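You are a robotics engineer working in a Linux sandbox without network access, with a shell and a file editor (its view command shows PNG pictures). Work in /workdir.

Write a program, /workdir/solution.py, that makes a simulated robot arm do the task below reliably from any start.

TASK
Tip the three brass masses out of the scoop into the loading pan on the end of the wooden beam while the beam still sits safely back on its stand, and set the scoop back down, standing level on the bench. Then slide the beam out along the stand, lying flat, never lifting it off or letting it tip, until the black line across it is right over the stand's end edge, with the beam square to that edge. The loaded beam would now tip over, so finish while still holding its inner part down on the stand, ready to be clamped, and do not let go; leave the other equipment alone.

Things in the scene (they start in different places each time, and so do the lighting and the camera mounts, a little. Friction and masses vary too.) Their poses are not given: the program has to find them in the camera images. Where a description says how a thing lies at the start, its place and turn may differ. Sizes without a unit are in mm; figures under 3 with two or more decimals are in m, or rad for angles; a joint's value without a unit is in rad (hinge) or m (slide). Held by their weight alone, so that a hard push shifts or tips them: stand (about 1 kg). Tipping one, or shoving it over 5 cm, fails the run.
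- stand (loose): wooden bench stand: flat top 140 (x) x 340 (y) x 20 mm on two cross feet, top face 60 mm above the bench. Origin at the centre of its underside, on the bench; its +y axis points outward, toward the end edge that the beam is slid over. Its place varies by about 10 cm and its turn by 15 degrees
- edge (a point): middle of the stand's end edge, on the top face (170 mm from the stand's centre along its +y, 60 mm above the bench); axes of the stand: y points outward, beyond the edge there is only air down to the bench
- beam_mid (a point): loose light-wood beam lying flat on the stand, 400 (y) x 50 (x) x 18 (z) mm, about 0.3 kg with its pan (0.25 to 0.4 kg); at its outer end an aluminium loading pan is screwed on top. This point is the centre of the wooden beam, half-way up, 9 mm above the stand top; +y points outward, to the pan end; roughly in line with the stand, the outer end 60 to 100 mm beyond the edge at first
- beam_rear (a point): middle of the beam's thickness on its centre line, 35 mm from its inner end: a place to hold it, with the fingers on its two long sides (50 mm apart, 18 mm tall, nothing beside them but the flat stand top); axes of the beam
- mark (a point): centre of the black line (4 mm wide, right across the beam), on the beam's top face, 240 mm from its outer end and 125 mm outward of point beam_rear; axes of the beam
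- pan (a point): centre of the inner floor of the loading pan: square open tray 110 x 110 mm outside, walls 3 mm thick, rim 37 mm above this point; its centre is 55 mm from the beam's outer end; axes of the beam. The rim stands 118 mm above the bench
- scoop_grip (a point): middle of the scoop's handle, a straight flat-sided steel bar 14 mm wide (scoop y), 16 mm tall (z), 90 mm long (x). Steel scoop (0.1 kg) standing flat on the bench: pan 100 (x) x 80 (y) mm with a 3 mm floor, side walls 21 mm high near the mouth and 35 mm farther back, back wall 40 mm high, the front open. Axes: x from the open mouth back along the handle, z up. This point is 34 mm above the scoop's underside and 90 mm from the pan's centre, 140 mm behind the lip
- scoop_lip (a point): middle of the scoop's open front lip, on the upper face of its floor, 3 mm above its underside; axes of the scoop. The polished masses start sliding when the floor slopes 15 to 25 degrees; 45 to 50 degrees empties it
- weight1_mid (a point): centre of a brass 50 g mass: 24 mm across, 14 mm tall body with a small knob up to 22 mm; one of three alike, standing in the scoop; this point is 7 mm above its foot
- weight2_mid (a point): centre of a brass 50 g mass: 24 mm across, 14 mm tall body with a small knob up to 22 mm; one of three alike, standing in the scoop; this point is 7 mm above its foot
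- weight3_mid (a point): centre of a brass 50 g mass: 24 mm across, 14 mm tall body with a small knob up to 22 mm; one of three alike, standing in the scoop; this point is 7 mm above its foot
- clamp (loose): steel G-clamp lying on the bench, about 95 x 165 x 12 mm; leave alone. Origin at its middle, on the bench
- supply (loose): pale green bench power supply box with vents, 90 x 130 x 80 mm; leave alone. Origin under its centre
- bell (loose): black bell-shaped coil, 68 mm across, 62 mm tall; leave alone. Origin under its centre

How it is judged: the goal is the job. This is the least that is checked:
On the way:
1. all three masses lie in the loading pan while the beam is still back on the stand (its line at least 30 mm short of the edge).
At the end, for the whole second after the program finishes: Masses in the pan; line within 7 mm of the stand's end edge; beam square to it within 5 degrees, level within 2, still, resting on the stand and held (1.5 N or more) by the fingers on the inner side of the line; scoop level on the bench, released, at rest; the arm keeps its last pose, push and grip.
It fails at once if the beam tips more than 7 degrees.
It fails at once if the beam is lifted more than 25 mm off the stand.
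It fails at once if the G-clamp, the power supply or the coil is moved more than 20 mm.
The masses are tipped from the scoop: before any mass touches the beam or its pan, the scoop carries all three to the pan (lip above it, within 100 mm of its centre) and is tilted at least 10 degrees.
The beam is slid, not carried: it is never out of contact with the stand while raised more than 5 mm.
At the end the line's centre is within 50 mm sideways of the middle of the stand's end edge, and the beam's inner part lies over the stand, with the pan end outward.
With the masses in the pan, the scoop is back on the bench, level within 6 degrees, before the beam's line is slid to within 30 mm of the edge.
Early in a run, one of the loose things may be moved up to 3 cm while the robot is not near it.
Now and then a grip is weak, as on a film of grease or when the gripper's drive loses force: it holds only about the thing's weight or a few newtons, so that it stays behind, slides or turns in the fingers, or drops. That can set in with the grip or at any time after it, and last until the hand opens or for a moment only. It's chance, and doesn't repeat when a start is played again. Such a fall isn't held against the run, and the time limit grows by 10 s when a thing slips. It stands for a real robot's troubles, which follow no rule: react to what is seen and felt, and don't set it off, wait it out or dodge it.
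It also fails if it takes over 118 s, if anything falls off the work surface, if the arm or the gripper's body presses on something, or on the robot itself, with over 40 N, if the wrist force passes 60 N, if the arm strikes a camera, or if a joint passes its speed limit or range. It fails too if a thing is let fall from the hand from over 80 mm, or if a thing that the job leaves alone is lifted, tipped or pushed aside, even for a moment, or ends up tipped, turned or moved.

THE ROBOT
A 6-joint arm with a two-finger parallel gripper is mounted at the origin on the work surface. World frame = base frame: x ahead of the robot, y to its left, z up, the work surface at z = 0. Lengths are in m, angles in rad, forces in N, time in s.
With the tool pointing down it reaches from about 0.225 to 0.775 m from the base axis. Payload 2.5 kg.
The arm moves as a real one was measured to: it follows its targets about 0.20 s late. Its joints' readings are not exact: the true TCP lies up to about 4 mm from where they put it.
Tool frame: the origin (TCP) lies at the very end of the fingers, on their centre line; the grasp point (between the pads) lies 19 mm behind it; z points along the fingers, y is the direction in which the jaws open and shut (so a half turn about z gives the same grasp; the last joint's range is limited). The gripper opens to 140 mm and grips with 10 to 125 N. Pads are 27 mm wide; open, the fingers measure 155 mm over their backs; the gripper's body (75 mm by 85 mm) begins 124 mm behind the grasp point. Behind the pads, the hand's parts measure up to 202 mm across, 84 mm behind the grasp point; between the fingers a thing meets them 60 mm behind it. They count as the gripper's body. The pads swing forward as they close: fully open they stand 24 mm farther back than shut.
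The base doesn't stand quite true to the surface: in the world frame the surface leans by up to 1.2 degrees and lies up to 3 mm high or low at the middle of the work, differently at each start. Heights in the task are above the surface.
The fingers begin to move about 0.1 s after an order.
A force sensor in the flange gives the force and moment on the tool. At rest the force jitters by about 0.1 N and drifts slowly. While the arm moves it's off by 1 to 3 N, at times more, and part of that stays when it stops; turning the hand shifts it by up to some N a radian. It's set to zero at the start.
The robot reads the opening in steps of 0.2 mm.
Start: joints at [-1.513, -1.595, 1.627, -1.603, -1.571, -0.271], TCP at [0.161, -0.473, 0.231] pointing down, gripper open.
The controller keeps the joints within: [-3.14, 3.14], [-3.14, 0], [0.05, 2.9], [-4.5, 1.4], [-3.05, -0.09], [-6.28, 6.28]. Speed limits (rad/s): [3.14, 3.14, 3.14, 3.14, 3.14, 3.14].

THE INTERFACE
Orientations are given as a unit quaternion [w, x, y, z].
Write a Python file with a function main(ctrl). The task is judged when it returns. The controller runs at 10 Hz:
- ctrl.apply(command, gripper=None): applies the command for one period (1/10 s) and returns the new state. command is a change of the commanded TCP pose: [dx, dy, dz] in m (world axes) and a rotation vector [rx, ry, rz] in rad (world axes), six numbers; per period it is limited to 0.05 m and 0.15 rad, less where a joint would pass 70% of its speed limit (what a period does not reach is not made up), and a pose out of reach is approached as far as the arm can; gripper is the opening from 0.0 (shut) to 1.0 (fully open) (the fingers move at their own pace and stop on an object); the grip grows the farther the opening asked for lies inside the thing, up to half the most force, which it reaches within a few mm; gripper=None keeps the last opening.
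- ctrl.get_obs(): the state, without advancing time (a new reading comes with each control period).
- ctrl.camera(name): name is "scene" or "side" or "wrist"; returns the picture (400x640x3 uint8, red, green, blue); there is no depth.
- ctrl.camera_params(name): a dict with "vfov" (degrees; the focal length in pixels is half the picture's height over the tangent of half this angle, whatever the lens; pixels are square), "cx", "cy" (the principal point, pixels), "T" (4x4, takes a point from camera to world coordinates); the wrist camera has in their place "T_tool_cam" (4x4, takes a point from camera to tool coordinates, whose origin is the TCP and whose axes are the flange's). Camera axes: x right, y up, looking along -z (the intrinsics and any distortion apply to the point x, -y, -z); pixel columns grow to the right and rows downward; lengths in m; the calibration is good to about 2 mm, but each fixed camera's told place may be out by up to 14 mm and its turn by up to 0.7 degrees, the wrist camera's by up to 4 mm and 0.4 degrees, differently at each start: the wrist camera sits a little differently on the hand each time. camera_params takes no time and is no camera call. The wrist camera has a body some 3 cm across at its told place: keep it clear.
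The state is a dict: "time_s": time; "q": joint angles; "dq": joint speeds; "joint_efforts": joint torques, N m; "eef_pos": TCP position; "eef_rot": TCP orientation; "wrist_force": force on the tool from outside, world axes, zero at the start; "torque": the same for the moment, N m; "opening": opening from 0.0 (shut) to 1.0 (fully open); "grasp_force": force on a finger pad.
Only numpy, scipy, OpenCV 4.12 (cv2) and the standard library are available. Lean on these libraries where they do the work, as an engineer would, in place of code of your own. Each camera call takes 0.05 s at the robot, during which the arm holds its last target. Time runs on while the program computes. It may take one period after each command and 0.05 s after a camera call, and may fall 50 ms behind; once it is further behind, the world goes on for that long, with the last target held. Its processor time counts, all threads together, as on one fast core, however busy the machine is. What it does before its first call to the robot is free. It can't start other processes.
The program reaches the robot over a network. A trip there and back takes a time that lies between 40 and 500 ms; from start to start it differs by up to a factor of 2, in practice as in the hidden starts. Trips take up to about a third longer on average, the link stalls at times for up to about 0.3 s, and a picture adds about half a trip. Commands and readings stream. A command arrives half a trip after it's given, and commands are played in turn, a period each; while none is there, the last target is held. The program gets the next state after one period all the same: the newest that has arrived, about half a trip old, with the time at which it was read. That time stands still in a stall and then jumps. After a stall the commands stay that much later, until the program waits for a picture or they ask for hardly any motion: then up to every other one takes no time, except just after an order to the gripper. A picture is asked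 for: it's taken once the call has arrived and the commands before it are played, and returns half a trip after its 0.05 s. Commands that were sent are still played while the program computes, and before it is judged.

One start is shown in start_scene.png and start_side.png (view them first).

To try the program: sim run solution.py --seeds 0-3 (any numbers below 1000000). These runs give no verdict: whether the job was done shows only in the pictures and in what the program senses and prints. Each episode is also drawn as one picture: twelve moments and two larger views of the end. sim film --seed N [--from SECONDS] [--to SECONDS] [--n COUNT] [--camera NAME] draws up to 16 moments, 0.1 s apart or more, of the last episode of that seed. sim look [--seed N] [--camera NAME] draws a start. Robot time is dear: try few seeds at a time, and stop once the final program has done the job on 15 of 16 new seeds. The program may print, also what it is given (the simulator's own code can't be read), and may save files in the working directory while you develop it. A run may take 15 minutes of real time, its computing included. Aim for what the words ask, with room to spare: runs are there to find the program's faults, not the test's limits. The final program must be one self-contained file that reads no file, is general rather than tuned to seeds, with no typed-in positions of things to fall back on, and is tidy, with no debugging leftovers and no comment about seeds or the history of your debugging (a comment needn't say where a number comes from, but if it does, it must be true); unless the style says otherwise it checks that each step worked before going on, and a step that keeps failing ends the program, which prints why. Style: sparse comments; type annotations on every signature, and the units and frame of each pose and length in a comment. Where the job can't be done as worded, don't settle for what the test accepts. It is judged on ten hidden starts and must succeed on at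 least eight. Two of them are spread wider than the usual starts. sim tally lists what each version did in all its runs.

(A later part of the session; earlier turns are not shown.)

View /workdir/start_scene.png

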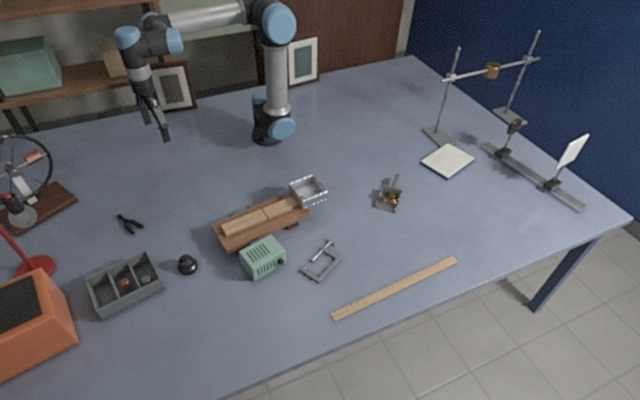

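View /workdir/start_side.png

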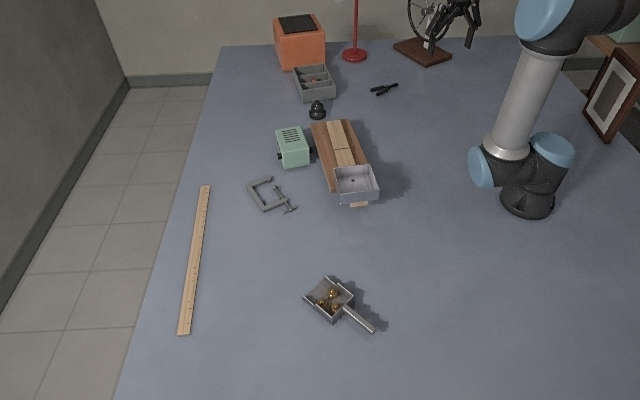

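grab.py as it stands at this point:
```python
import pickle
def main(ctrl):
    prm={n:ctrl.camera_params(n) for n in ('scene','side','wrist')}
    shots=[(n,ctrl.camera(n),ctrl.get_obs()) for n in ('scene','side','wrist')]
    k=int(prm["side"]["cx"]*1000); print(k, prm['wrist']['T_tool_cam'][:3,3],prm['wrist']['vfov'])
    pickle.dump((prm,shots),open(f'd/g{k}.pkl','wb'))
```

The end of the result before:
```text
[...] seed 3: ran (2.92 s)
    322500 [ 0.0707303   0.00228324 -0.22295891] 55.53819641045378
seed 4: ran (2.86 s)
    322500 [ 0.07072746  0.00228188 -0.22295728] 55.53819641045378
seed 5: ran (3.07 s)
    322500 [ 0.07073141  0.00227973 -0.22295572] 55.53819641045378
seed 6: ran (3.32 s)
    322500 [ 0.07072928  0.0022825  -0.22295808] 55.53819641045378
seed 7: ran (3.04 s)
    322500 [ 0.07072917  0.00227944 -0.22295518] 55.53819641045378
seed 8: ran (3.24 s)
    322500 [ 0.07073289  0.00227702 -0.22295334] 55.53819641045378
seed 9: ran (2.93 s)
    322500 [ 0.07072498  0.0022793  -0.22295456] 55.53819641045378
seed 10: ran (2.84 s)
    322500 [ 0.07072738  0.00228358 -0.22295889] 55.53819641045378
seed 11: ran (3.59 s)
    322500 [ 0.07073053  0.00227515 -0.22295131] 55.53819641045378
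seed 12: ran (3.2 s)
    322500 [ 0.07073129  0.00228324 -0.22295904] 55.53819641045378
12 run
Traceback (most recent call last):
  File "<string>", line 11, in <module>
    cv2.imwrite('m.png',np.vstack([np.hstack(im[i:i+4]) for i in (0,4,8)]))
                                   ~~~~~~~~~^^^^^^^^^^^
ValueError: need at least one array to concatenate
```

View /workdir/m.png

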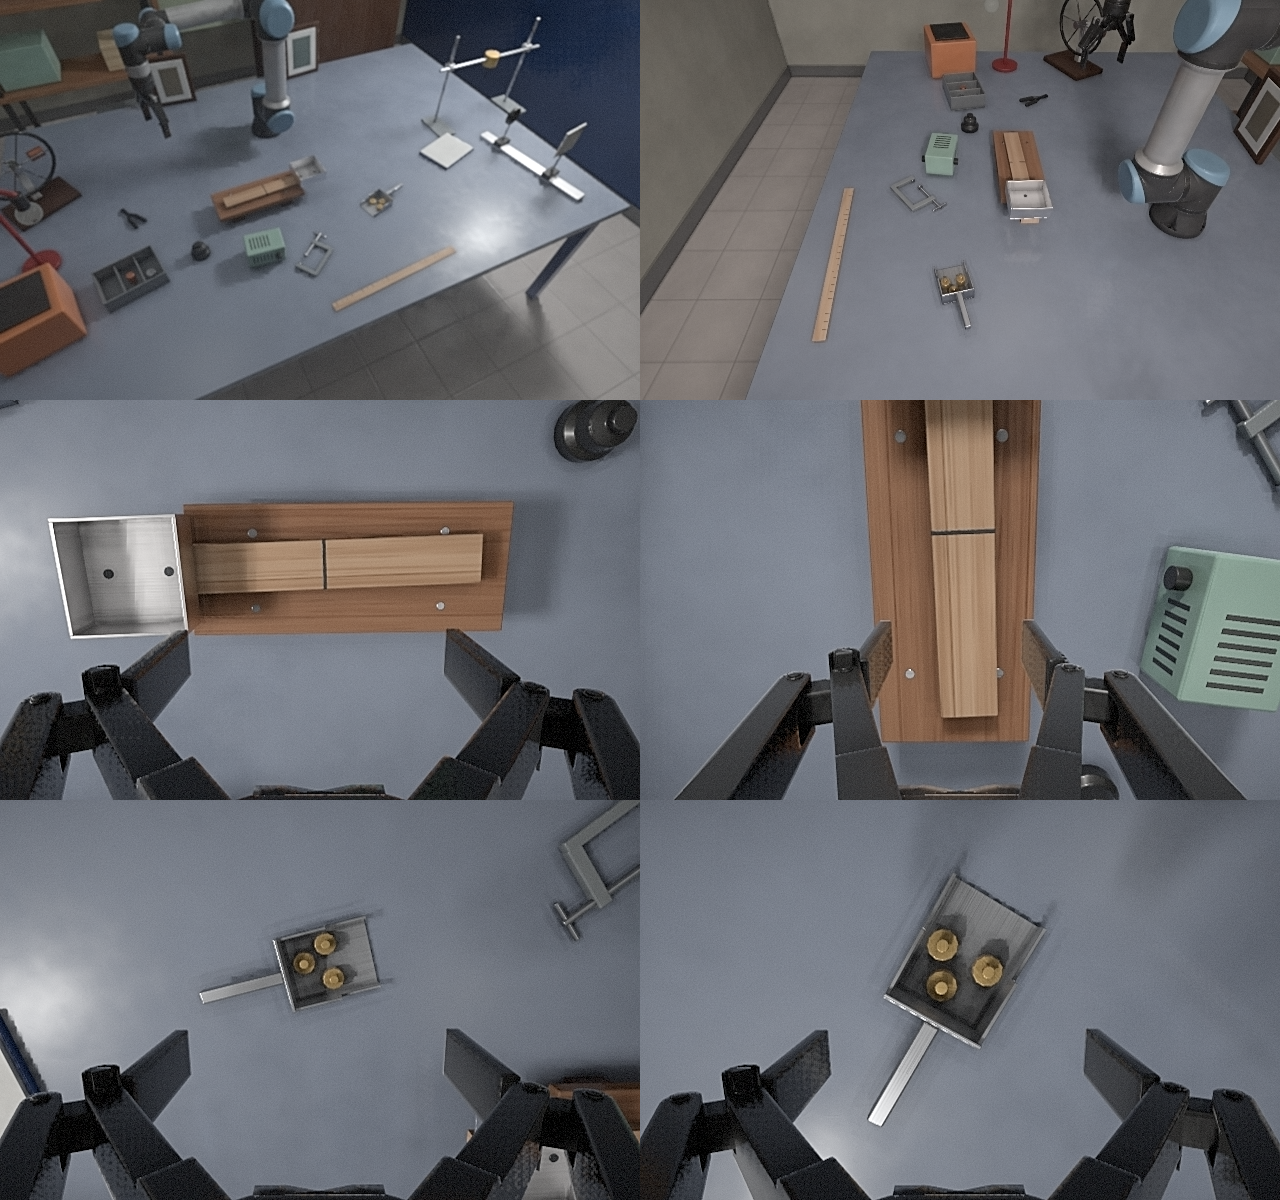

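```bash
cd /workdir; rm d/g*; sed -i 's/k=int(prm\["side"\]\["cx"\]\*1000); print.*/k=int(shots[1][1].sum())%100000; print(k,prm["side"]["T"][:3,3])/' grab.py
sim run grab.py --seeds 1-12 | grep -v -e peaks -e printed -e drawn
python3 -c "
import cv2,numpy as np,pickle,glob
im=[]
for f in sorted(glob.glob('d/g*.pkl')):
    prm,sh=pickle.load(open(f,'rb'))
    c=prm['side']; fo=200/np.tan(np.radians(c['vfov'])/2); Ti=np.linalg.inv(c['T'])
    X,Y=np.meshgrid(np.arange(.9,.15,-.002),np.arange(-.5,.55,.002))
    P=np.stack([X,Y,0*X+.02,0*X+1],-1)@Ti.T
    o=cv2.remap(sh[1][1],(c['cx']+fo*P[...,0]/-P[...,2]).astype('f'),(c['cy']-fo*P[...,1]/-P[...,2]).astype('f'),1)
    im.append(o[...,::-1])
cv2.imwrite('m.png',np.vstack([np.hstack(im[i:i+4]) for i in (0,4,8)]))"
```

View /workdir/m.png

```text
seed 1: ran (3.82 s)
    33751 [0.66591472 0.80334975 0.8659431 ]
seed 2: ran (3.68 s)
    64330 [0.64689718 0.7988228  0.90194442]
seed 3: ran (2.92 s)
    32682 [0.61410031 0.81548646 0.85936611]
seed 4: ran (2.86 s)
    76870 [0.67719887 0.77561788 0.88193497]
seed 5: ran (3.07 s)
    33143 [0.63051416 0.78311185 0.89080766]
seed 6: ran (3.32 s)
    8970 [0.66110619 0.79392922 0.87660451]
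seed 7: ran (3.04 s)
    98293 [0.62308255 0.7747235  0.8922878 ]
seed 8: ran (3.24 s)
    33009 [0.67038276 0.78761936 0.89453471]
seed 9: ran (2.93 s)
    78228 [0.67506882 0.81420362 0.86482522]
seed 10: ran (2.84 s)
    67615 [0.68043201 0.8078082  0.90373374]
seed 11: ran (3.59 s)
    58916 [0.65437226 0.79195729 0.8957595 ]
seed 12: ran (3.2 s)
    22643 [0.62031338 0.82095946 0.88421336]
12 run
```

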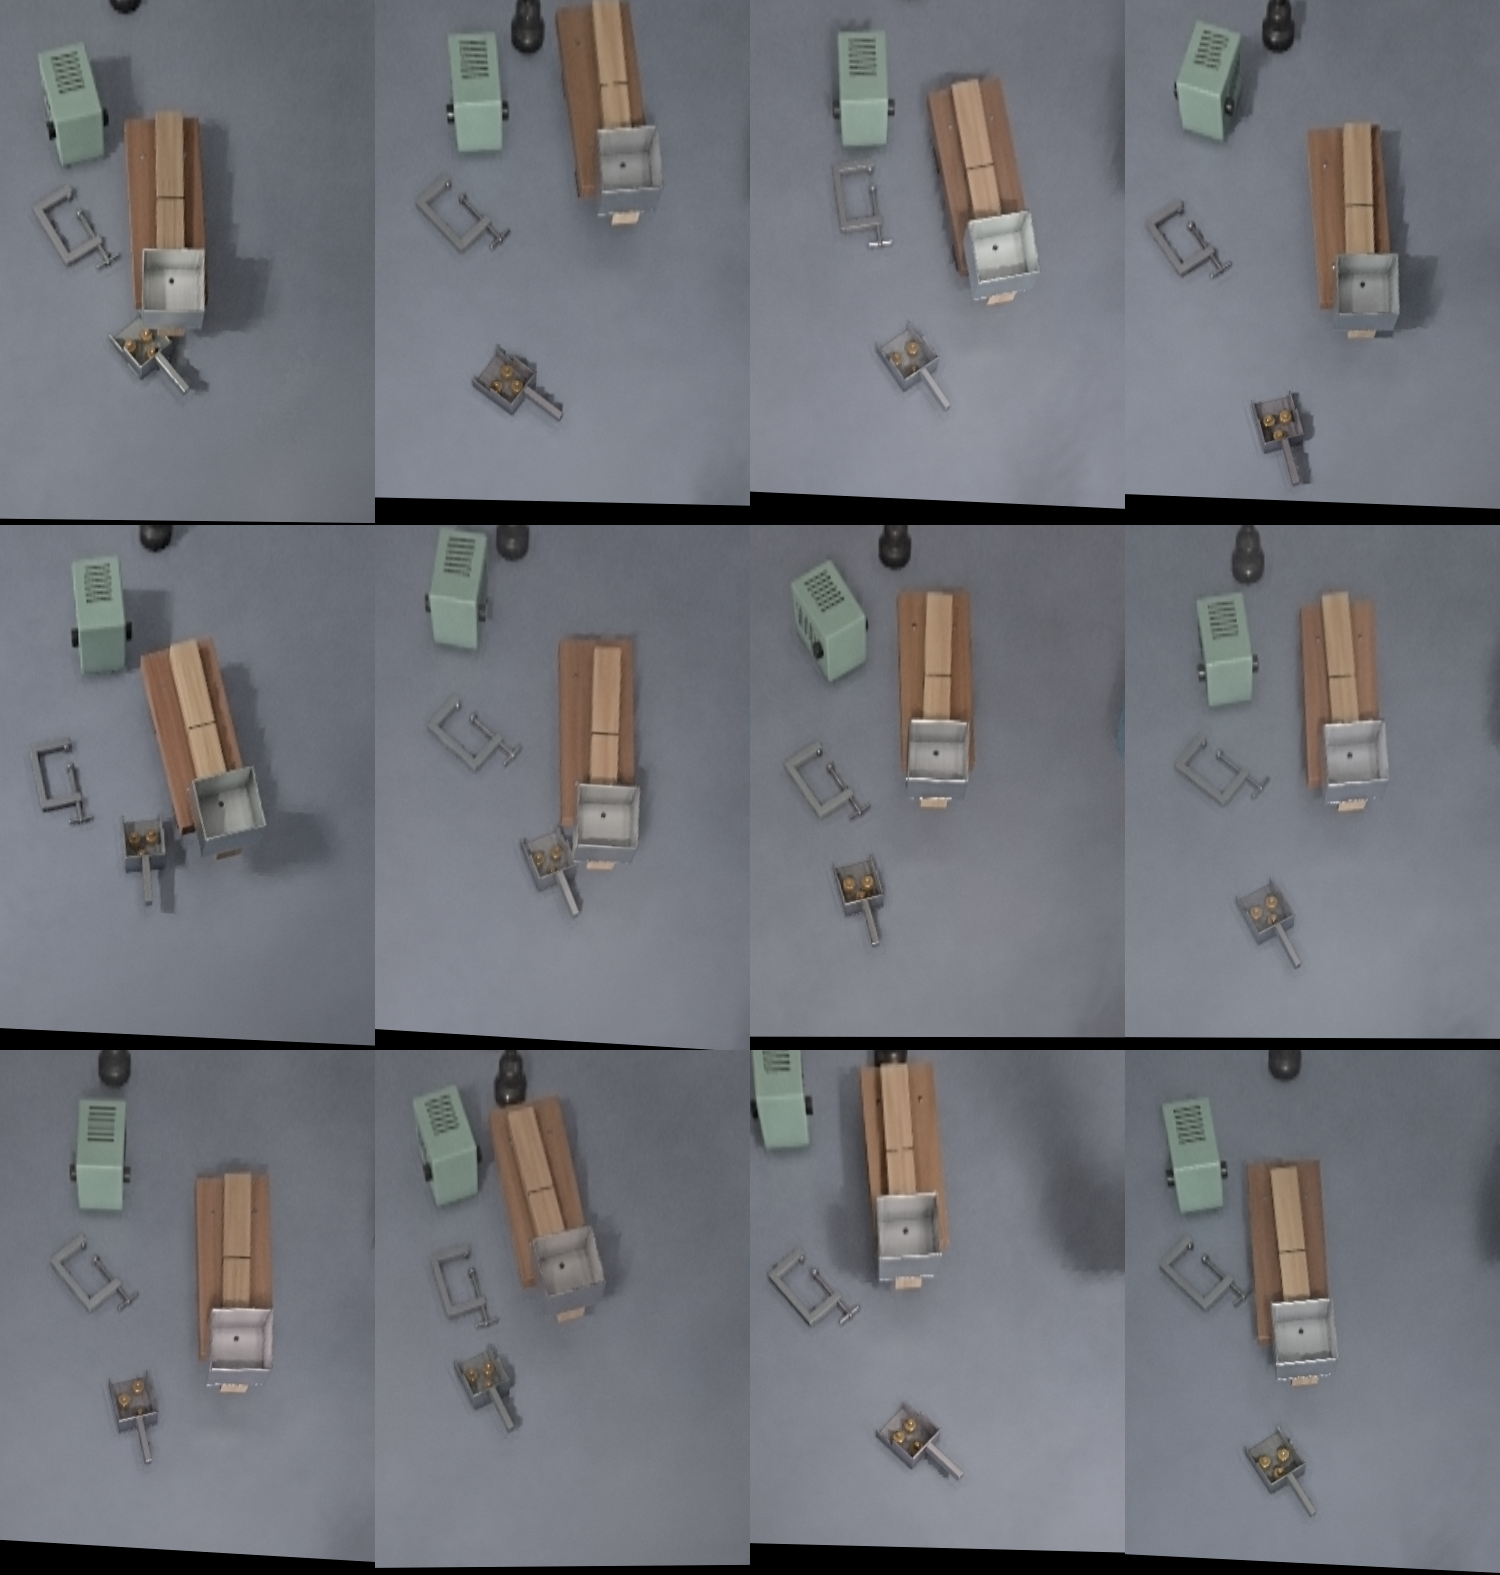

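```bash
cd /workdir; python3 -c "
import cv2,numpy as np,pickle,glob
im=[]
for f in sorted(glob.glob('d/g*.pkl')):
    prm,sh=pickle.load(open(f,'rb'))
    a=sh[2][1][...,::-1]
    im.append(cv2.resize(np.hstack([a[210:320,120:210],a[210:320,425:515]]),None,fx=2.5,fy=2.5,interpolation=cv2.INTER_CUBIC))
cv2.imwrite('m.png',np.vstack([np.hstack(im[i:i+3]) for i in (0,3,6,9)]))
prm,sh=pickle.load(open('d/p322500.pkl','rb'))
cv2.imwrite('m2.png',cv2.resize(sh[2][1][80:260,30:540,::-1],None,fx=3,fy=3,interpolation=cv2.INTER_CUBIC))"
```

View /workdir/m.png

View /workdir/m2.png

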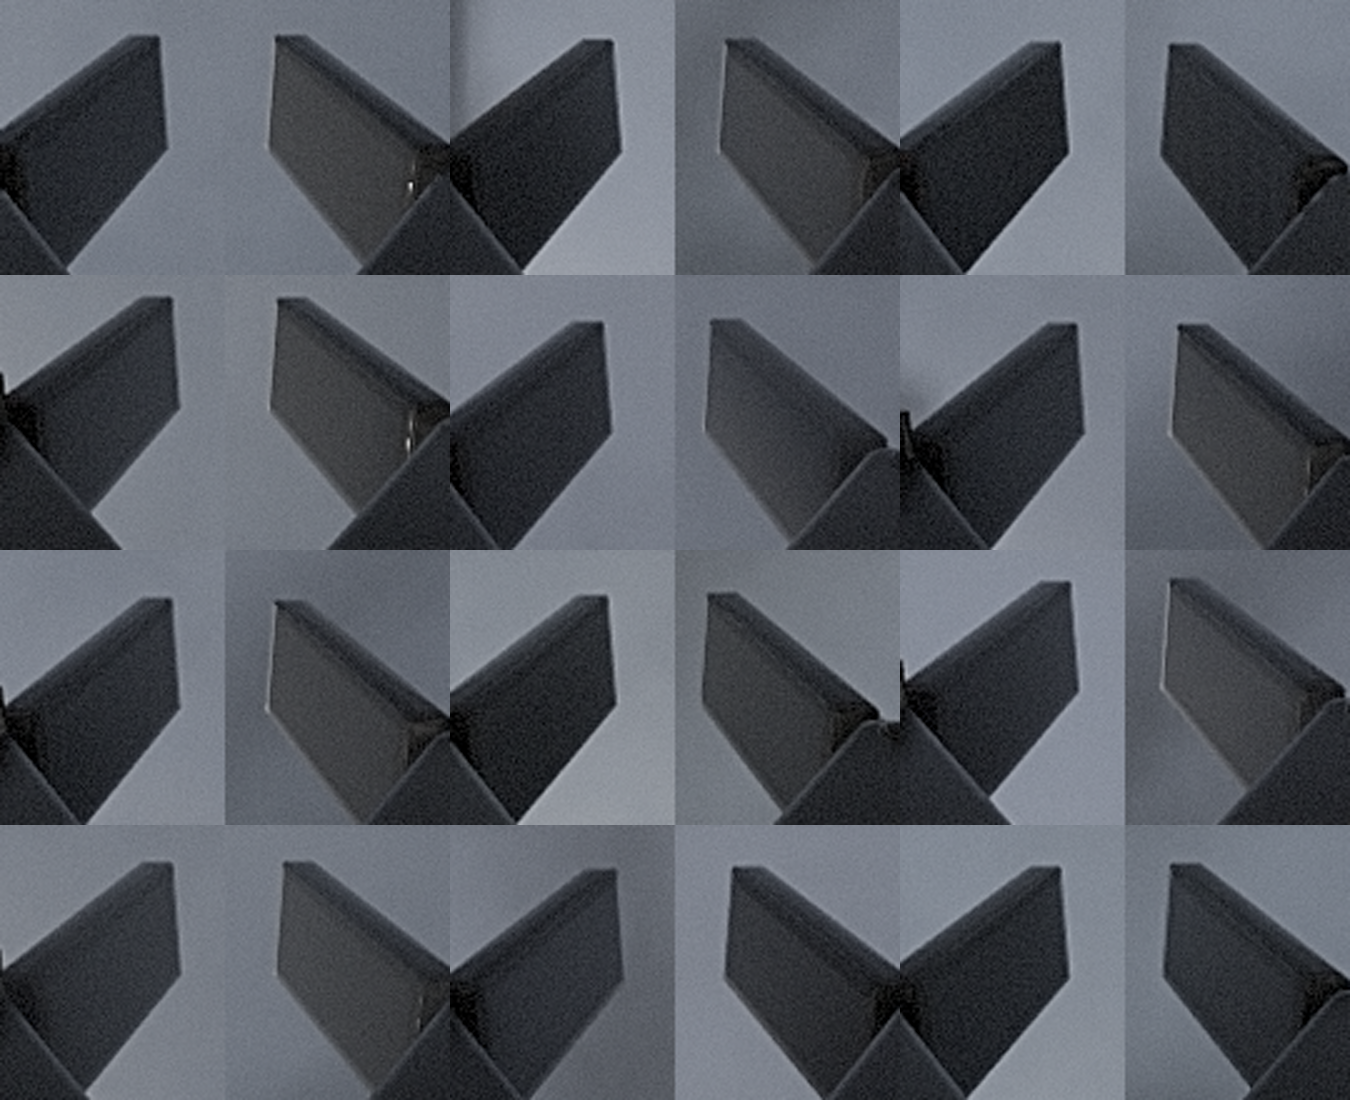

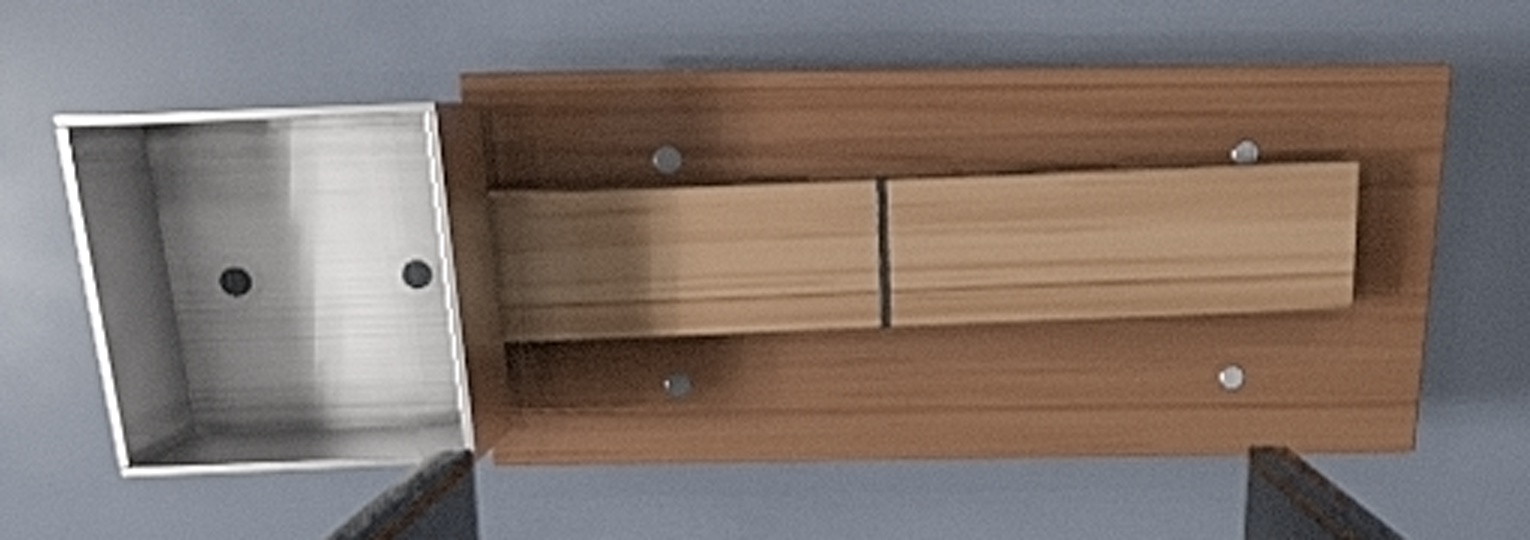

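```bash
cd /workdir; mkdir -p src; cat > src/a_geom.py <<'E'
"""Tip three masses from a scoop into a beam's pan, then slide the beam out to its line.

Lengths are in m, angles in rad, forces in N, times in s. A pose is a 4x4 matrix that takes
points from the thing's own frame to the world frame, unless a comment names another frame.
"""
from __future__ import annotations

import itertools
from dataclasses import dataclass
from typing import Any, Callable, Iterable, Sequence

import cv2
import numpy as np
from scipy.ndimage import map_coordinates
from scipy.optimize import least_squares
from scipy.spatial.transform import Rotation

Array = np.ndarray
Span = tuple[float, float]  # (low, high), m


class StepFailed(Exception):
    """A step that cannot be made to work."""


# ---------------------------------------------------------------- geometry

def pose(xyz: Sequence[float] = (0, 0, 0), rotvec: Sequence[float] = (0, 0, 0)) -> Array:
    out = np.eye(4)
    out[:3, :3] = Rotation.from_rotvec(np.array(rotvec, float)).as_matrix()
    out[:3, 3] = xyz
    return out


def planar(x: float, y: float, yaw: float, z: float = 0.0) -> Array:
    return pose((x, y, z), (0, 0, yaw))


def inv(frame: Array) -> Array:
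    return np.linalg.inv(frame)


def carry(frame: Array, points: Array | Sequence[float]) -> Array:
    return np.asarray(points) @ frame[:3, :3].T + frame[:3, 3]


def yaw_of(frame: Array) -> float:
    return float(np.arctan2(frame[1, 0], frame[0, 0]))


def levelled(frame: Array) -> Array:
    return planar(frame[0, 3], frame[1, 3], yaw_of(frame), frame[2, 3])


def raised(frame: Array, height: float) -> Array:
    return pose((0, 0, height)) @ frame


def at_height(frame: Array, z: float) -> Array:
    return raised(frame, z - frame[2, 3])


def gap(start: Array, end: Array) -> Array:
    """Shift (m) and rotation vector (rad) from one pose to another, in world axes."""
    turn = Rotation.from_matrix(end[:3, :3] @ start[:3, :3].T).as_rotvec()
    return np.r_[end[:3, 3] - start[:3, 3], turn]


def norm(vector: Array) -> float:
    return float(np.linalg.norm(vector))


def box(x: Span, y: Span, z: Span) -> Array:
    return np.sort(np.array([x, y, z], float), axis=1).T


def outline(x: Span, y: Span, z: float) -> list[Array]:
    corners = np.array([(x[0], y[0], z), (x[1], y[0], z), (x[1], y[1], z), (x[0], y[1], z)])
    return [corners[[i, (i + 1) % 4]] for i in range(4)]


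class Shape:
    """Solid boxes and the edges that show in a picture, in m in the thing's own frame."""

    def __init__(self, boxes: Iterable[Array], edges: Iterable[Any] = (),
                 spacing: float = 0.006) -> None:
        self.boxes = np.array(list(boxes))
        points, tangents = [np.empty((0, 3))], [np.empty((0, 3))]
        for a, b in np.array(list(edges), float):
            count = max(int(norm(b - a) / spacing), 4)
            points.append(a + np.outer((np.arange(count) + 0.5) / count, b - a))
            tangents.append(np.tile((b - a) / norm(b - a), (count, 1)))
        self.points, self.tangents = np.vstack(points), np.vstack(tangents)

    def hides(self, frame: Array, eye: Array, points: Array) -> Array:
        """Which world points lie behind the shape, seen from the world point `eye`."""
        back = inv(frame)
        origin = carry(back, eye)
        rays = (carry(back, points) - origin)[:, None] + 1e-12
        low = (self.boxes[:, 0] + 2e-4 - origin) / rays
        high = (self.boxes[:, 1] - 2e-4 - origin) / rays
        enter, leave = np.minimum(low, high).max(2), np.maximum(low, high).min(2)
        return ((enter < leave) & (enter < 1) & (leave > 0)).any(1)

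    def distance(self, frame: Array, points: Array) -> float:
        """Least distance (m) from the shape to any of the world points."""
        local = carry(inv(frame), points)[:, None]
        outside = np.maximum(np.maximum(self.boxes[:, 0] - local, local - self.boxes[:, 1]), 0)
        return float(np.linalg.norm(outside, axis=2).min())

    def filling(self, step: float = 0.012) -> Array:
        """Points that fill the shape, in m in its own frame."""
        grids = [np.meshgrid(*(np.linspace(a, b, int((b - a) / step) + 2) for a, b in solid.T))
                 for solid in self.boxes]
        return np.vstack([np.stack(grid, -1).reshape(-1, 3) for grid in grids])


Placed = tuple[Shape, Array]  # a shape and its pose
SIDES = (-1, 1)

# Stand frame: centre of its underside, y outward, z up.
STAND = Shape([box((-.07, .07), (-.17, .17), (.04, .06))], outline((-.07, .07), (-.17, .17), .06))
EDGE = pose((0, 0.17, 0.06))  # middle of the end edge, stand frame

# Beam frame: on its underside below the centre of the line, y outward, z up.
PAN_Y, PAN_FLOOR, PAN_RIM = 0.185, 0.021, 0.058  # m, beam frame
BEAM = Shape(
    [box((-.025, .025), (-.16, .24), (0, .018)), box((-.055, .055), (.13, .24), (.018, PAN_FLOOR))]
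    + [box((s * .052, s * .055), (.13, .24), (.018, PAN_RIM)) for s in SIDES]
    + [box((-.055, .055), (PAN_Y + s * .052, PAN_Y + s * .055), (.018, PAN_RIM)) for s in SIDES],
    outline((-.025, .025), (-.16, .24), .018)
    + [((-.025, s * .002, .018), (.025, s * .002, .018)) for s in SIDES]
    + outline((-.055, .055), (.13, .24), PAN_RIM) + outline((-.052, .052), (.133, .237), PAN_RIM))

# Scoop frame: on its underside below the centre of its pan, x back along the handle, z up.
LIP = pose((-0.05, 0, 0))  # underside of the lip, scoop frame
SCOOP = Shape(
    [box((-.05, .05), (-.04, .04), (0, .003)), box((.047, .05), (-.04, .04), (0, .04)),
     box((.045, .135), (-.007, .007), (.026, .042))]
    + [box((-.05, 0), (s * .037, s * .04), (0, .021)) for s in SIDES]
    + [box((0, .05), (s * .037, s * .04), (0, .035)) for s in SIDES],
    [((-.05, -.037, .003), (-.05, .037, .003)), ((.05, -.04, .04), (.05, .04, .04)),
     ((.047, -.04, .04), (.047, .04, .04)), ((.135, -.007, .042), (.135, .007, .042))]
    + [((.05, s * .007, .042), (.135, s * .007, .042)) for s in SIDES]
    + [((-.05, s * y, .021), (0, s * y, .021)) for s in SIDES for y in (.037, .04)]
    + [((0, s * y, .035), (.047, s * y, .035)) for s in SIDES for y in (.037, .04)],
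    spacing=0.004)

MASS_RADIUS = 0.012  # m
STROKE = 0.14  # m, jaws fully open
DOWN = pose(rotvec=(np.pi, 0, 0))  # tool pointing down, its x along the x of the frame it is in

# The open pads' outline as the wrist camera sees it, tool frame.
PAD_TIP_Z, PAD_Y, PAD_X = -0.024, 0.07, 0.0135
PADS = Shape(
    [box((-PAD_X, PAD_X), (s * PAD_Y, s * .0775), (-.08, PAD_TIP_Z)) for s in SIDES],
    [edge for s in SIDES for edge in (
        ((-PAD_X, s * PAD_Y, PAD_TIP_Z), (PAD_X, s * PAD_Y, PAD_TIP_Z)),
        ((PAD_X, s * PAD_Y, PAD_TIP_Z), (PAD_X, s * .076, PAD_TIP_Z)),
        ((-PAD_X, s * PAD_Y, PAD_TIP_Z), (-PAD_X, s * PAD_Y, -.05)))],
    spacing=0.0015)


def tip_setback(width: float) -> float:
    """How far (m) the fingertips stand behind the TCP with the jaws `width` (m) apart."""
    return float(np.interp(width, (0, .025, .05, .08, .11, STROKE), (0, .0002, .002, .0062, .0133, .024)))


def hand_shape(width: float) -> Shape:
    """The gripper with its jaws `width` (m) apart, tool frame."""
    half, tip = width / 2, -tip_setback(width)
    knuckle = max(half + 0.031, 0.064)
    return Shape(
        [box((-.0375, .0375), (-.064, .064), (-.25, -.143))]
        + [box((-.015, .015), (s * half, s * (half + .009)), (tip - .07, tip)) for s in SIDES]
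        + [box((-.02, .02), (s * half, s * knuckle), (-.15, tip - .06)) for s in SIDES])


E
cat > src/b_vision.py <<'E'
# ---------------------------------------------------------------- vision

class Picture:
    """A calibrated picture. Camera frame: x right, y down, z ahead."""

    def __init__(self, rgb: Array, params: dict[str, Any], camera: Array,
                 blockers: Sequence[Placed] = ()) -> None:
        self.rgb, self.blockers = rgb, list(blockers)
        self.focal = rgb.shape[0] / 2 / np.tan(np.radians(params["vfov"]) / 2)
        self.centre = np.array([params["cx"], params["cy"]])
        self.to_world = camera @ np.diag([1.0, -1.0, -1.0, 1.0])
        self.to_camera = inv(self.to_world)
        self.eye = self.to_world[:3, 3]
        smooth = cv2.GaussianBlur(rgb.astype(np.float32), (0, 0), 0.8)
        self.hsv = cv2.cvtColor(smooth / 255, cv2.COLOR_RGB2HSV)
        # Log brightness and two colour differences: shade changes their edges little.
        mix = np.array([[1 / 3, 1 / 3, 1 / 3], [0.8, 0, -0.8], [0.5, -1, 0.5]], np.float32)
        channels = cv2.transform(cv2.log(smooth + 30), mix)
        gx, gy = (cv2.Sobel(channels, cv2.CV_32F, *d, scale=1 / 8) for d in ((1, 0), (0, 1)))
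        total = np.ones((1, 3), np.float32)
        self.tensor = [cv2.transform(product, total) for product in (gx * gx, gx * gy, gy * gy)]

    def pixels(self, points: Array) -> Array:
        local = carry(self.to_camera, points)
        return self.centre + self.focal * local[..., :2] / np.maximum(local[..., 2:], 1e-3)

    def on_plane(self, pixels: Array, z: float) -> Array:
        """World points at height z (m) seen at these pixels."""
        rays = np.c_[(pixels - self.centre) / self.focal, np.ones(len(pixels))] @ self.to_world[:3, :3].T
        return self.eye + rays * ((z - self.eye[2]) / rays[:, 2:])

    def sees(self, points: Array, things: Sequence[Placed] = ()) -> Array:
        uv = self.pixels(points)
        seen = ((uv > 4) & (uv < np.array(self.rgb.shape[1::-1]) - 5)).all(1)
        for shape, frame in (*things, *self.blockers):
            seen &= ~shape.hides(frame, self.eye, points)
        return seen

    def normals(self, points: Array, tangents: Array) -> Array:
        along = self.pixels(points + 1e-3 * tangents) - self.pixels(points)
        return along[:, ::-1] * (1, -1) / np.linalg.norm(along, axis=1, keepdims=True)

    def contrast(self, uv: Array, normals: Array) -> Array:
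        """Strength of the edge across `normals` at pixels `uv`."""
        samples = [map_coordinates(part, (uv[..., 1], uv[..., 0]), order=1) for part in self.tensor]
        return oriented(samples, normals[..., 0], normals[..., 1])


def oriented(tensor: Sequence[Array], nx: Array | float, ny: Array | float) -> Array:
    xx, xy, yy = tensor
    across = nx * nx * xx + 2 * nx * ny * xy + ny * ny * yy
    return np.sqrt(np.maximum(across - 2 * (xx + yy - across), 0))


def evidence(contrast: Array) -> Array:
    """Edge strength squashed to 0..1, so that a few bright edges cannot outvote an outline."""
    return contrast ** 2 / (contrast ** 2 + 0.025 ** 2)


def edge_points(things: Sequence[Placed]) -> tuple[Array, Array]:
    return (np.vstack([carry(frame, shape.points) for shape, frame in things]),
            np.vstack([shape.tangents @ frame[:3, :3].T for shape, frame in things]))


def agreement(picture: Picture, thing: Placed, others: Sequence[Placed] = ()) -> float:
    """Share (0..1) of a thing's visible outline that lies on edges of the picture."""
    points, tangents = edge_points([thing])
    seen = picture.sees(points, [thing, *others])
    if seen.sum() < 15:
        return 0.0
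    normals = picture.normals(points[seen], tangents[seen])[:, None]
    uv = picture.pixels(points[seen])[:, None] + np.array([-0.7, 0, 0.7])[:, None] * normals
    return float(evidence(picture.contrast(uv, normals).max(1)).mean())


def search(picture: Picture, shape: Shape, guess: Array, reach: float, turn: float,
           others: Sequence[Placed] = ()) -> Array:
    """Best pose within `reach` (m) and `turn` (rad) of the guess, in the guess's xy plane."""
    bins, shrink = 12, 2
    maps = np.stack([
        cv2.GaussianBlur(cv2.dilate(evidence(oriented(picture.tensor, np.float32(np.cos(a)), np.float32(np.sin(a)))),
                                    np.ones((2, 2), np.uint8), anchor=(0, 0))[::shrink, ::shrink], (0, 0), 0.7)
        for a in np.arange(bins) * np.pi / bins])
    maps[:, [0, -1]] = maps[:, :, [0, -1]] = 0
    step = 2.2 * norm(picture.eye - guess[:3, 3]) / picture.focal
    offsets = np.arange(-int(reach / step), int(reach / step) + 1) * step
    shifts = np.array([(x, y, 0) for x in offsets for y in offsets]) @ guess[:3, :3].T
    shifts_camera = (shifts @ picture.to_camera[:3, :3].T).astype(np.float32)
    turn_step = 1.5 * step / np.linalg.norm(shape.points[:, :2], axis=1).max()
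    best, best_score = guess, -1.0
    for angle in np.linspace(-turn, turn, 2 * int(turn / turn_step) + 3):
        frame = guess @ planar(0, 0, angle)
        points, tangents = edge_points([(shape, frame)])
        seen = np.flatnonzero(picture.sees(points, [(shape, frame), *others]))
        if len(seen) < 15:
            continue
        seen = seen[::len(seen) // 120 + 1]
        normals = picture.normals(points[seen], tangents[seen])
        layer = np.rint(np.arctan2(normals[:, 1], normals[:, 0]) * bins / np.pi).astype(int) % bins
        local = carry(picture.to_camera, points[seen]).astype(np.float32)
        x, y, z = (local[:, k] + shifts_camera[:, k, None] for k in range(3))
        u, v = (np.clip((c / z * picture.focal + mid) / shrink + 0.25, 0, size - 1).astype(int)
                for c, mid, size in zip((x, y), picture.centre, maps.shape[:0:-1]))
        scores = maps[layer, v, u].mean(1)
        if scores.max() > best_score:
            best, best_score = pose(shifts[scores.argmax()]) @ frame, scores.max()
    return best


def refine(picture: Picture, place: Callable[[Array], list[Placed]], spread: Sequence[float],
           others: Sequence[Placed] = (), ranges: Sequence[float] = (4, 3, 2, 1.5)) -> list[Placed]:
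    """Pull the things of `place(change)` onto the picture's edges; `spread` is each change's prior."""
    sigma = np.array(spread)
    change = np.zeros(len(sigma))
    for reach in ranges:  # pixels
        things = place(change * sigma)
        points, tangents = edge_points(things)
        seen = picture.sees(points, [*things, *others])
        if seen.sum() < 15:
            break
        uv, normals = picture.pixels(points[seen]), picture.normals(points[seen], tangents[seen])
        offsets = np.arange(-reach, reach + 0.01, 0.25)
        profile = picture.contrast(uv[:, None] + offsets[:, None] * normals[:, None], normals[:, None])
        pick = (profile * np.exp(-0.5 * (offsets / reach) ** 2)).argmax(1)
        weight = evidence(profile[np.arange(len(pick)), pick]) * (np.abs(offsets[pick]) < reach)
        target = uv + offsets[pick, None] * normals

        def misfit(trial: Array) -> Array:
            now = picture.pixels(edge_points(place(trial * sigma))[0][seen])
            miss = ((now - target) * normals).sum(1)
            return np.r_[0.5 * weight * np.arcsinh(miss / 0.6), trial]

        change = least_squares(misfit, change, method="lm", max_nfev=6 * (len(sigma) + 1),
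                               ftol=1e-3).x
    return place(change * sigma)


def refine_one(picture: Picture, shape: Shape, guess: Array, spread: Sequence[float],
               others: Sequence[Placed] = ()) -> Array:
    """Refined pose; `spread` is the prior on shift (m) and turn (rad) in the shape's frame."""
    return refine(picture, lambda c: [(shape, guess @ pose(c[:3], c[3:]))], spread, others)[0][1]


def refine_rig(picture: Picture, stand: Array, beam: Array, height: float, lean: float,
               others: Sequence[Placed] = ()) -> tuple[Array, Array]:
    """Stand and beam poses, the beam lying flat; priors on their `height` (m) and `lean` (rad)."""
    on_stand = inv(stand) @ beam

    def place(c: Array) -> list[Placed]:
        moved = stand @ pose(c[:3], c[3:6])
        flat = planar(on_stand[0, 3] + c[6], on_stand[1, 3] + c[7], yaw_of(on_stand) + c[8], EDGE[2, 3])
        return [(STAND, moved), (BEAM, moved @ flat)]

    fit = refine(picture, place, (.01, .01, height, lean, lean, .05, .01, .01, .05), others)
    return fit[0][1], fit[1][1]


def within_reach(points: Array) -> Array:
    radius = np.hypot(points[:, 0], points[:, 1])
    return (points[:, 0] > 0.15) & (radius > 0.22) & (radius < 0.85)


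def spot_rig(picture: Picture) -> tuple[Array, Array]:
    """Rough stand and beam poses from a fixed camera: the patch of wood that fits them best."""
    hue, saturation, _ = cv2.split(picture.hsv)
    wood = ((hue > 8) & (hue < 45) & (saturation > 0.22)).astype(np.uint8)
    count, labels, stats, _ = cv2.connectedComponentsWithStats(cv2.morphologyEx(wood, cv2.MORPH_CLOSE, np.ones((3, 3))))
    found = []
    for label in 1 + np.flatnonzero(stats[1:count, cv2.CC_STAT_AREA] > 400):
        patch = picture.on_plane(np.argwhere(labels == label)[:, ::-1], EDGE[2, 3])
        if within_reach(patch).mean() < 0.8:
            continue
        middle, (width, length), degrees = cv2.minAreaRect(patch[:, :2].astype(np.float32))
        heading = np.radians(degrees) + (np.pi / 2 if width > length else 0)
        for yaw in (heading, heading + np.pi):
            stand = planar(*middle, yaw)
            beam = search(picture, BEAM, stand @ EDGE @ pose((0, -0.16, 0)), 0.07, 0.2)
            stand = search(picture, STAND, stand, 0.06, 0.2, [(BEAM, beam)])
            found.append((agreement(picture, (BEAM, beam)), stand, beam))
    if not found:
        raise StepFailed("the stand is not to be seen")
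    return max(found, key=lambda item: item[0])[1:]


def brass(picture: Picture) -> Array:
    hue, saturation, value = cv2.split(picture.hsv)
    return (hue > 24) & (hue < 58) & (saturation > 0.33) & (value > 0.12)


def spot_scoop(picture: Picture, rig: Sequence[Placed]) -> Array:
    """Rough scoop pose from a fixed camera: the best fit near any patch of brass."""
    pixels = np.argwhere(brass(picture))[:, ::-1]
    points = picture.on_plane(pixels, 0.015)
    points = points[within_reach(points)]
    for shift in ((0, 0, 0), (.012, 0, 0), (-.012, 0, 0), (0, .015, 0), (0, -.015, 0)):
        points = points[picture.sees(points + shift, rig)]
    found = []
    while len(points) and len(found) < 3:
        near = np.linalg.norm(points[:, None] - points[::len(points) // 300 + 1], axis=2) < 0.04
        middle = points[near[:, near.sum(0).argmax()]].mean(0)
        scoop = search(picture, SCOOP, planar(*middle[:2], 0), 0.04, np.pi, rig)
        found.append((agreement(picture, (SCOOP, scoop), rig), scoop))
        points = points[np.linalg.norm(points - middle, axis=1) > 0.06]
    if not found:
        raise StepFailed("the scoop with the masses is not to be seen")
    return max(found, key=lambda item: item[0])[1]


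E
cat > t1.py <<'E'
import glob,pickle,time
exec(open('src/a_geom.py').read()+open('src/b_vision.py').read())
np.set_printoptions(precision=4,suppress=True)
def tool(o):
    T=np.eye(4);q=o['eef_rot'];T[:3,:3]=Rotation.from_quat([*q[1:],q[0]]).as_matrix();T[:3,3]=o['eef_pos'];return T
def draw(p,things,k=2):
    im=cv2.resize(p.rgb[...,::-1],None,fx=k,fy=k,interpolation=cv2.INTER_CUBIC)
    pts,_=edge_points(things); s=p.sees(pts,things)
    for u in p.pixels(pts[s]): cv2.circle(im,tuple(np.rint((u+.5)*k-.5).astype(int)),1,(0,0,255),-1)
    return im
if __name__=='__main__':
  ims=[]
  for f in sorted(glob.glob('d/g*.pkl')):
    prm,sh=pickle.load(open(f,'rb'))
    t=time.process_time()
    p=Picture(sh[1][1],prm['side'],prm['side']['T'])
    st,be=spot_rig(p); t1=time.process_time()
    rig=[(STAND,st),(BEAM,be)]
    sc=spot_scoop(p,rig)
    print(f,st[:2,3],round(yaw_of(st),2),(inv(st@EDGE)@be)[:2,3],sc[:2,3],round(yaw_of(sc),2),[round(agreement(p,x,rig),2) for x in rig+[(SCOOP,sc)]],round(t1-t,2),round(time.process_time()-t1,2))
    ims.append(draw(p,rig+[(SCOOP,sc)])[180:720,520:900])
    w=Picture(sh[2][1],prm['wrist'],prm['wrist']['T_tool_cam'])
    g=search(w,PADS,np.eye(4),.007,0.001)
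    g=refine_one(w,PADS,g,(.004,.004,.004,1e-4,1e-4,.005))
    print('    ',gap(np.eye(4),g)*1000,agreement(w,(PADS,g)))
  cv2.imwrite('m.png',np.vstack([np.hstack(ims[i:i+4]) for i in (0,4,8)]))
  prm,sh=pickle.load(open('d/p322500.pkl','rb'))
  p=Picture(sh[1][1],prm['side'],prm['side']['T']); st,be=spot_rig(p);sc=spot_scoop(p,[(STAND,st),(BEAM,be)])
  w=Picture(sh[5][1],prm['wrist'],prm['wrist']['T_tool_cam'])
  g=refine_one(w,PADS,search(w,PADS,np.eye(4),.007,0.001),(.004,.004,.004,1e-4,1e-4,.005)); print(gap(np.eye(4),g)*1000)
  mount=inv(g)@prm['wrist']['T_tool_cam']; out=[]
  for i in (2,3,4,5):
    t=time.process_time()
    T=tool(sh[i][2]); w=Picture(sh[i][1],prm['wrist'],T@mount,[(hand_shape(sh[i][2]['opening']*.14),T)])
    if i<4:
        be=search(w,BEAM,be,.05,.12); st=search(w,STAND,st,.05,.12,[(BEAM,be)])
        st,be=refine_rig(w,st,be,.006,.015); th=[(STAND,st),(BEAM,be)]
    else:
        sc=search(w,SCOOP,sc,.05,.25); sc=refine_one(w,SCOOP,sc,(.01,.01,.006,.01,.01,.05)); th=[(SCOOP,sc)]
    for x in th: print(i,gap(np.eye(4),x[1]),agreement(w,x,th),time.process_time()-t)
    out.append(draw(w,th+([(PADS,T)] if i!=3 else []),3))
  cv2.imwrite('m2.png',np.vstack([out[0][240:900,:1700],out[3][150:1050,:1700]]))
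E
python3 t1.py
```

View /workdir/m.png

View /workdir/m2.png

```text
d/g22643.pkl [ 0.5687 -0.0318] 0.06 [-0.0065 -0.1799] [0.6183 0.185 ] 2.23 [0.87, 0.85, 0.8] 0.1 0.08
     [ 2.4959  0.5626 -3.7808 -0.0002 -0.0004  0.1078] 0.9533525361101335
d/g32682.pkl [ 0.4508 -0.2525] 0.14 [-0.0148 -0.1674] [0.6407 0.2531] 2.53 [0.85, 0.83, 0.71] 0.08 0.09
     [ 2.0061  1.1037 -3.042   0.0006  0.     -3.8016] 0.9069500938068819
d/g33009.pkl [ 0.4544 -0.1195] 0.2 [ 0.0069 -0.1534] [0.5887 0.2091] 2.16 [0.84, 0.87, 0.71] 0.09 0.08
     [ 0.3953 -0.1185 -1.4494 -0.0006 -0.0002  4.7807] 0.9594768991841949
d/g33143.pkl [ 0.4576 -0.0296] 0.08 [-0.0129 -0.1729] [0.596  0.3387] 1.81 [0.87, 0.79, 0.83] 0.09 0.09
     [ 4.4297  2.0819  0.0417 -0.0005 -0.0003  1.2865] 0.9515146782708671
d/g33751.pkl [ 0.515  -0.0372] 0.22 [-0.0065 -0.1665] [0.6169 0.127 ] 1.67 [0.86, 0.9, 0.74] 0.1 0.08
     [ 0.0686 -1.6211 -1.5442  0.0004  0.     -3.5519] 0.9335897763018377
d/g58916.pkl [ 0.4659 -0.0523] 0.01 [-0.0132 -0.1466] [0.5489 0.1589] 1.87 [0.85, 0.88, 0.7] 0.08 0.07
     [-0.9944  2.7757  0.2238  0.0001 -0.     -0.1902] 0.8993331490266008
d/g64330.pkl [ 0.5349 -0.1481] 0.03 [ 0.    -0.167] [0.6895 0.2159] 1.9 [0.85, 0.87, 0.79] 0.08 0.08
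     [-0.8954  2.0105 -0.737  -0.0002 -0.0001 -0.0568] 0.9067108072902078
Traceback (most recent call last):
  File "/workdir/t1.py", line 19, in <module>
    sc=spot_scoop(p,rig)
  File "<string>", line 383, in spot_scoop
StepFailed: the scoop with the masses is not to be seen
```

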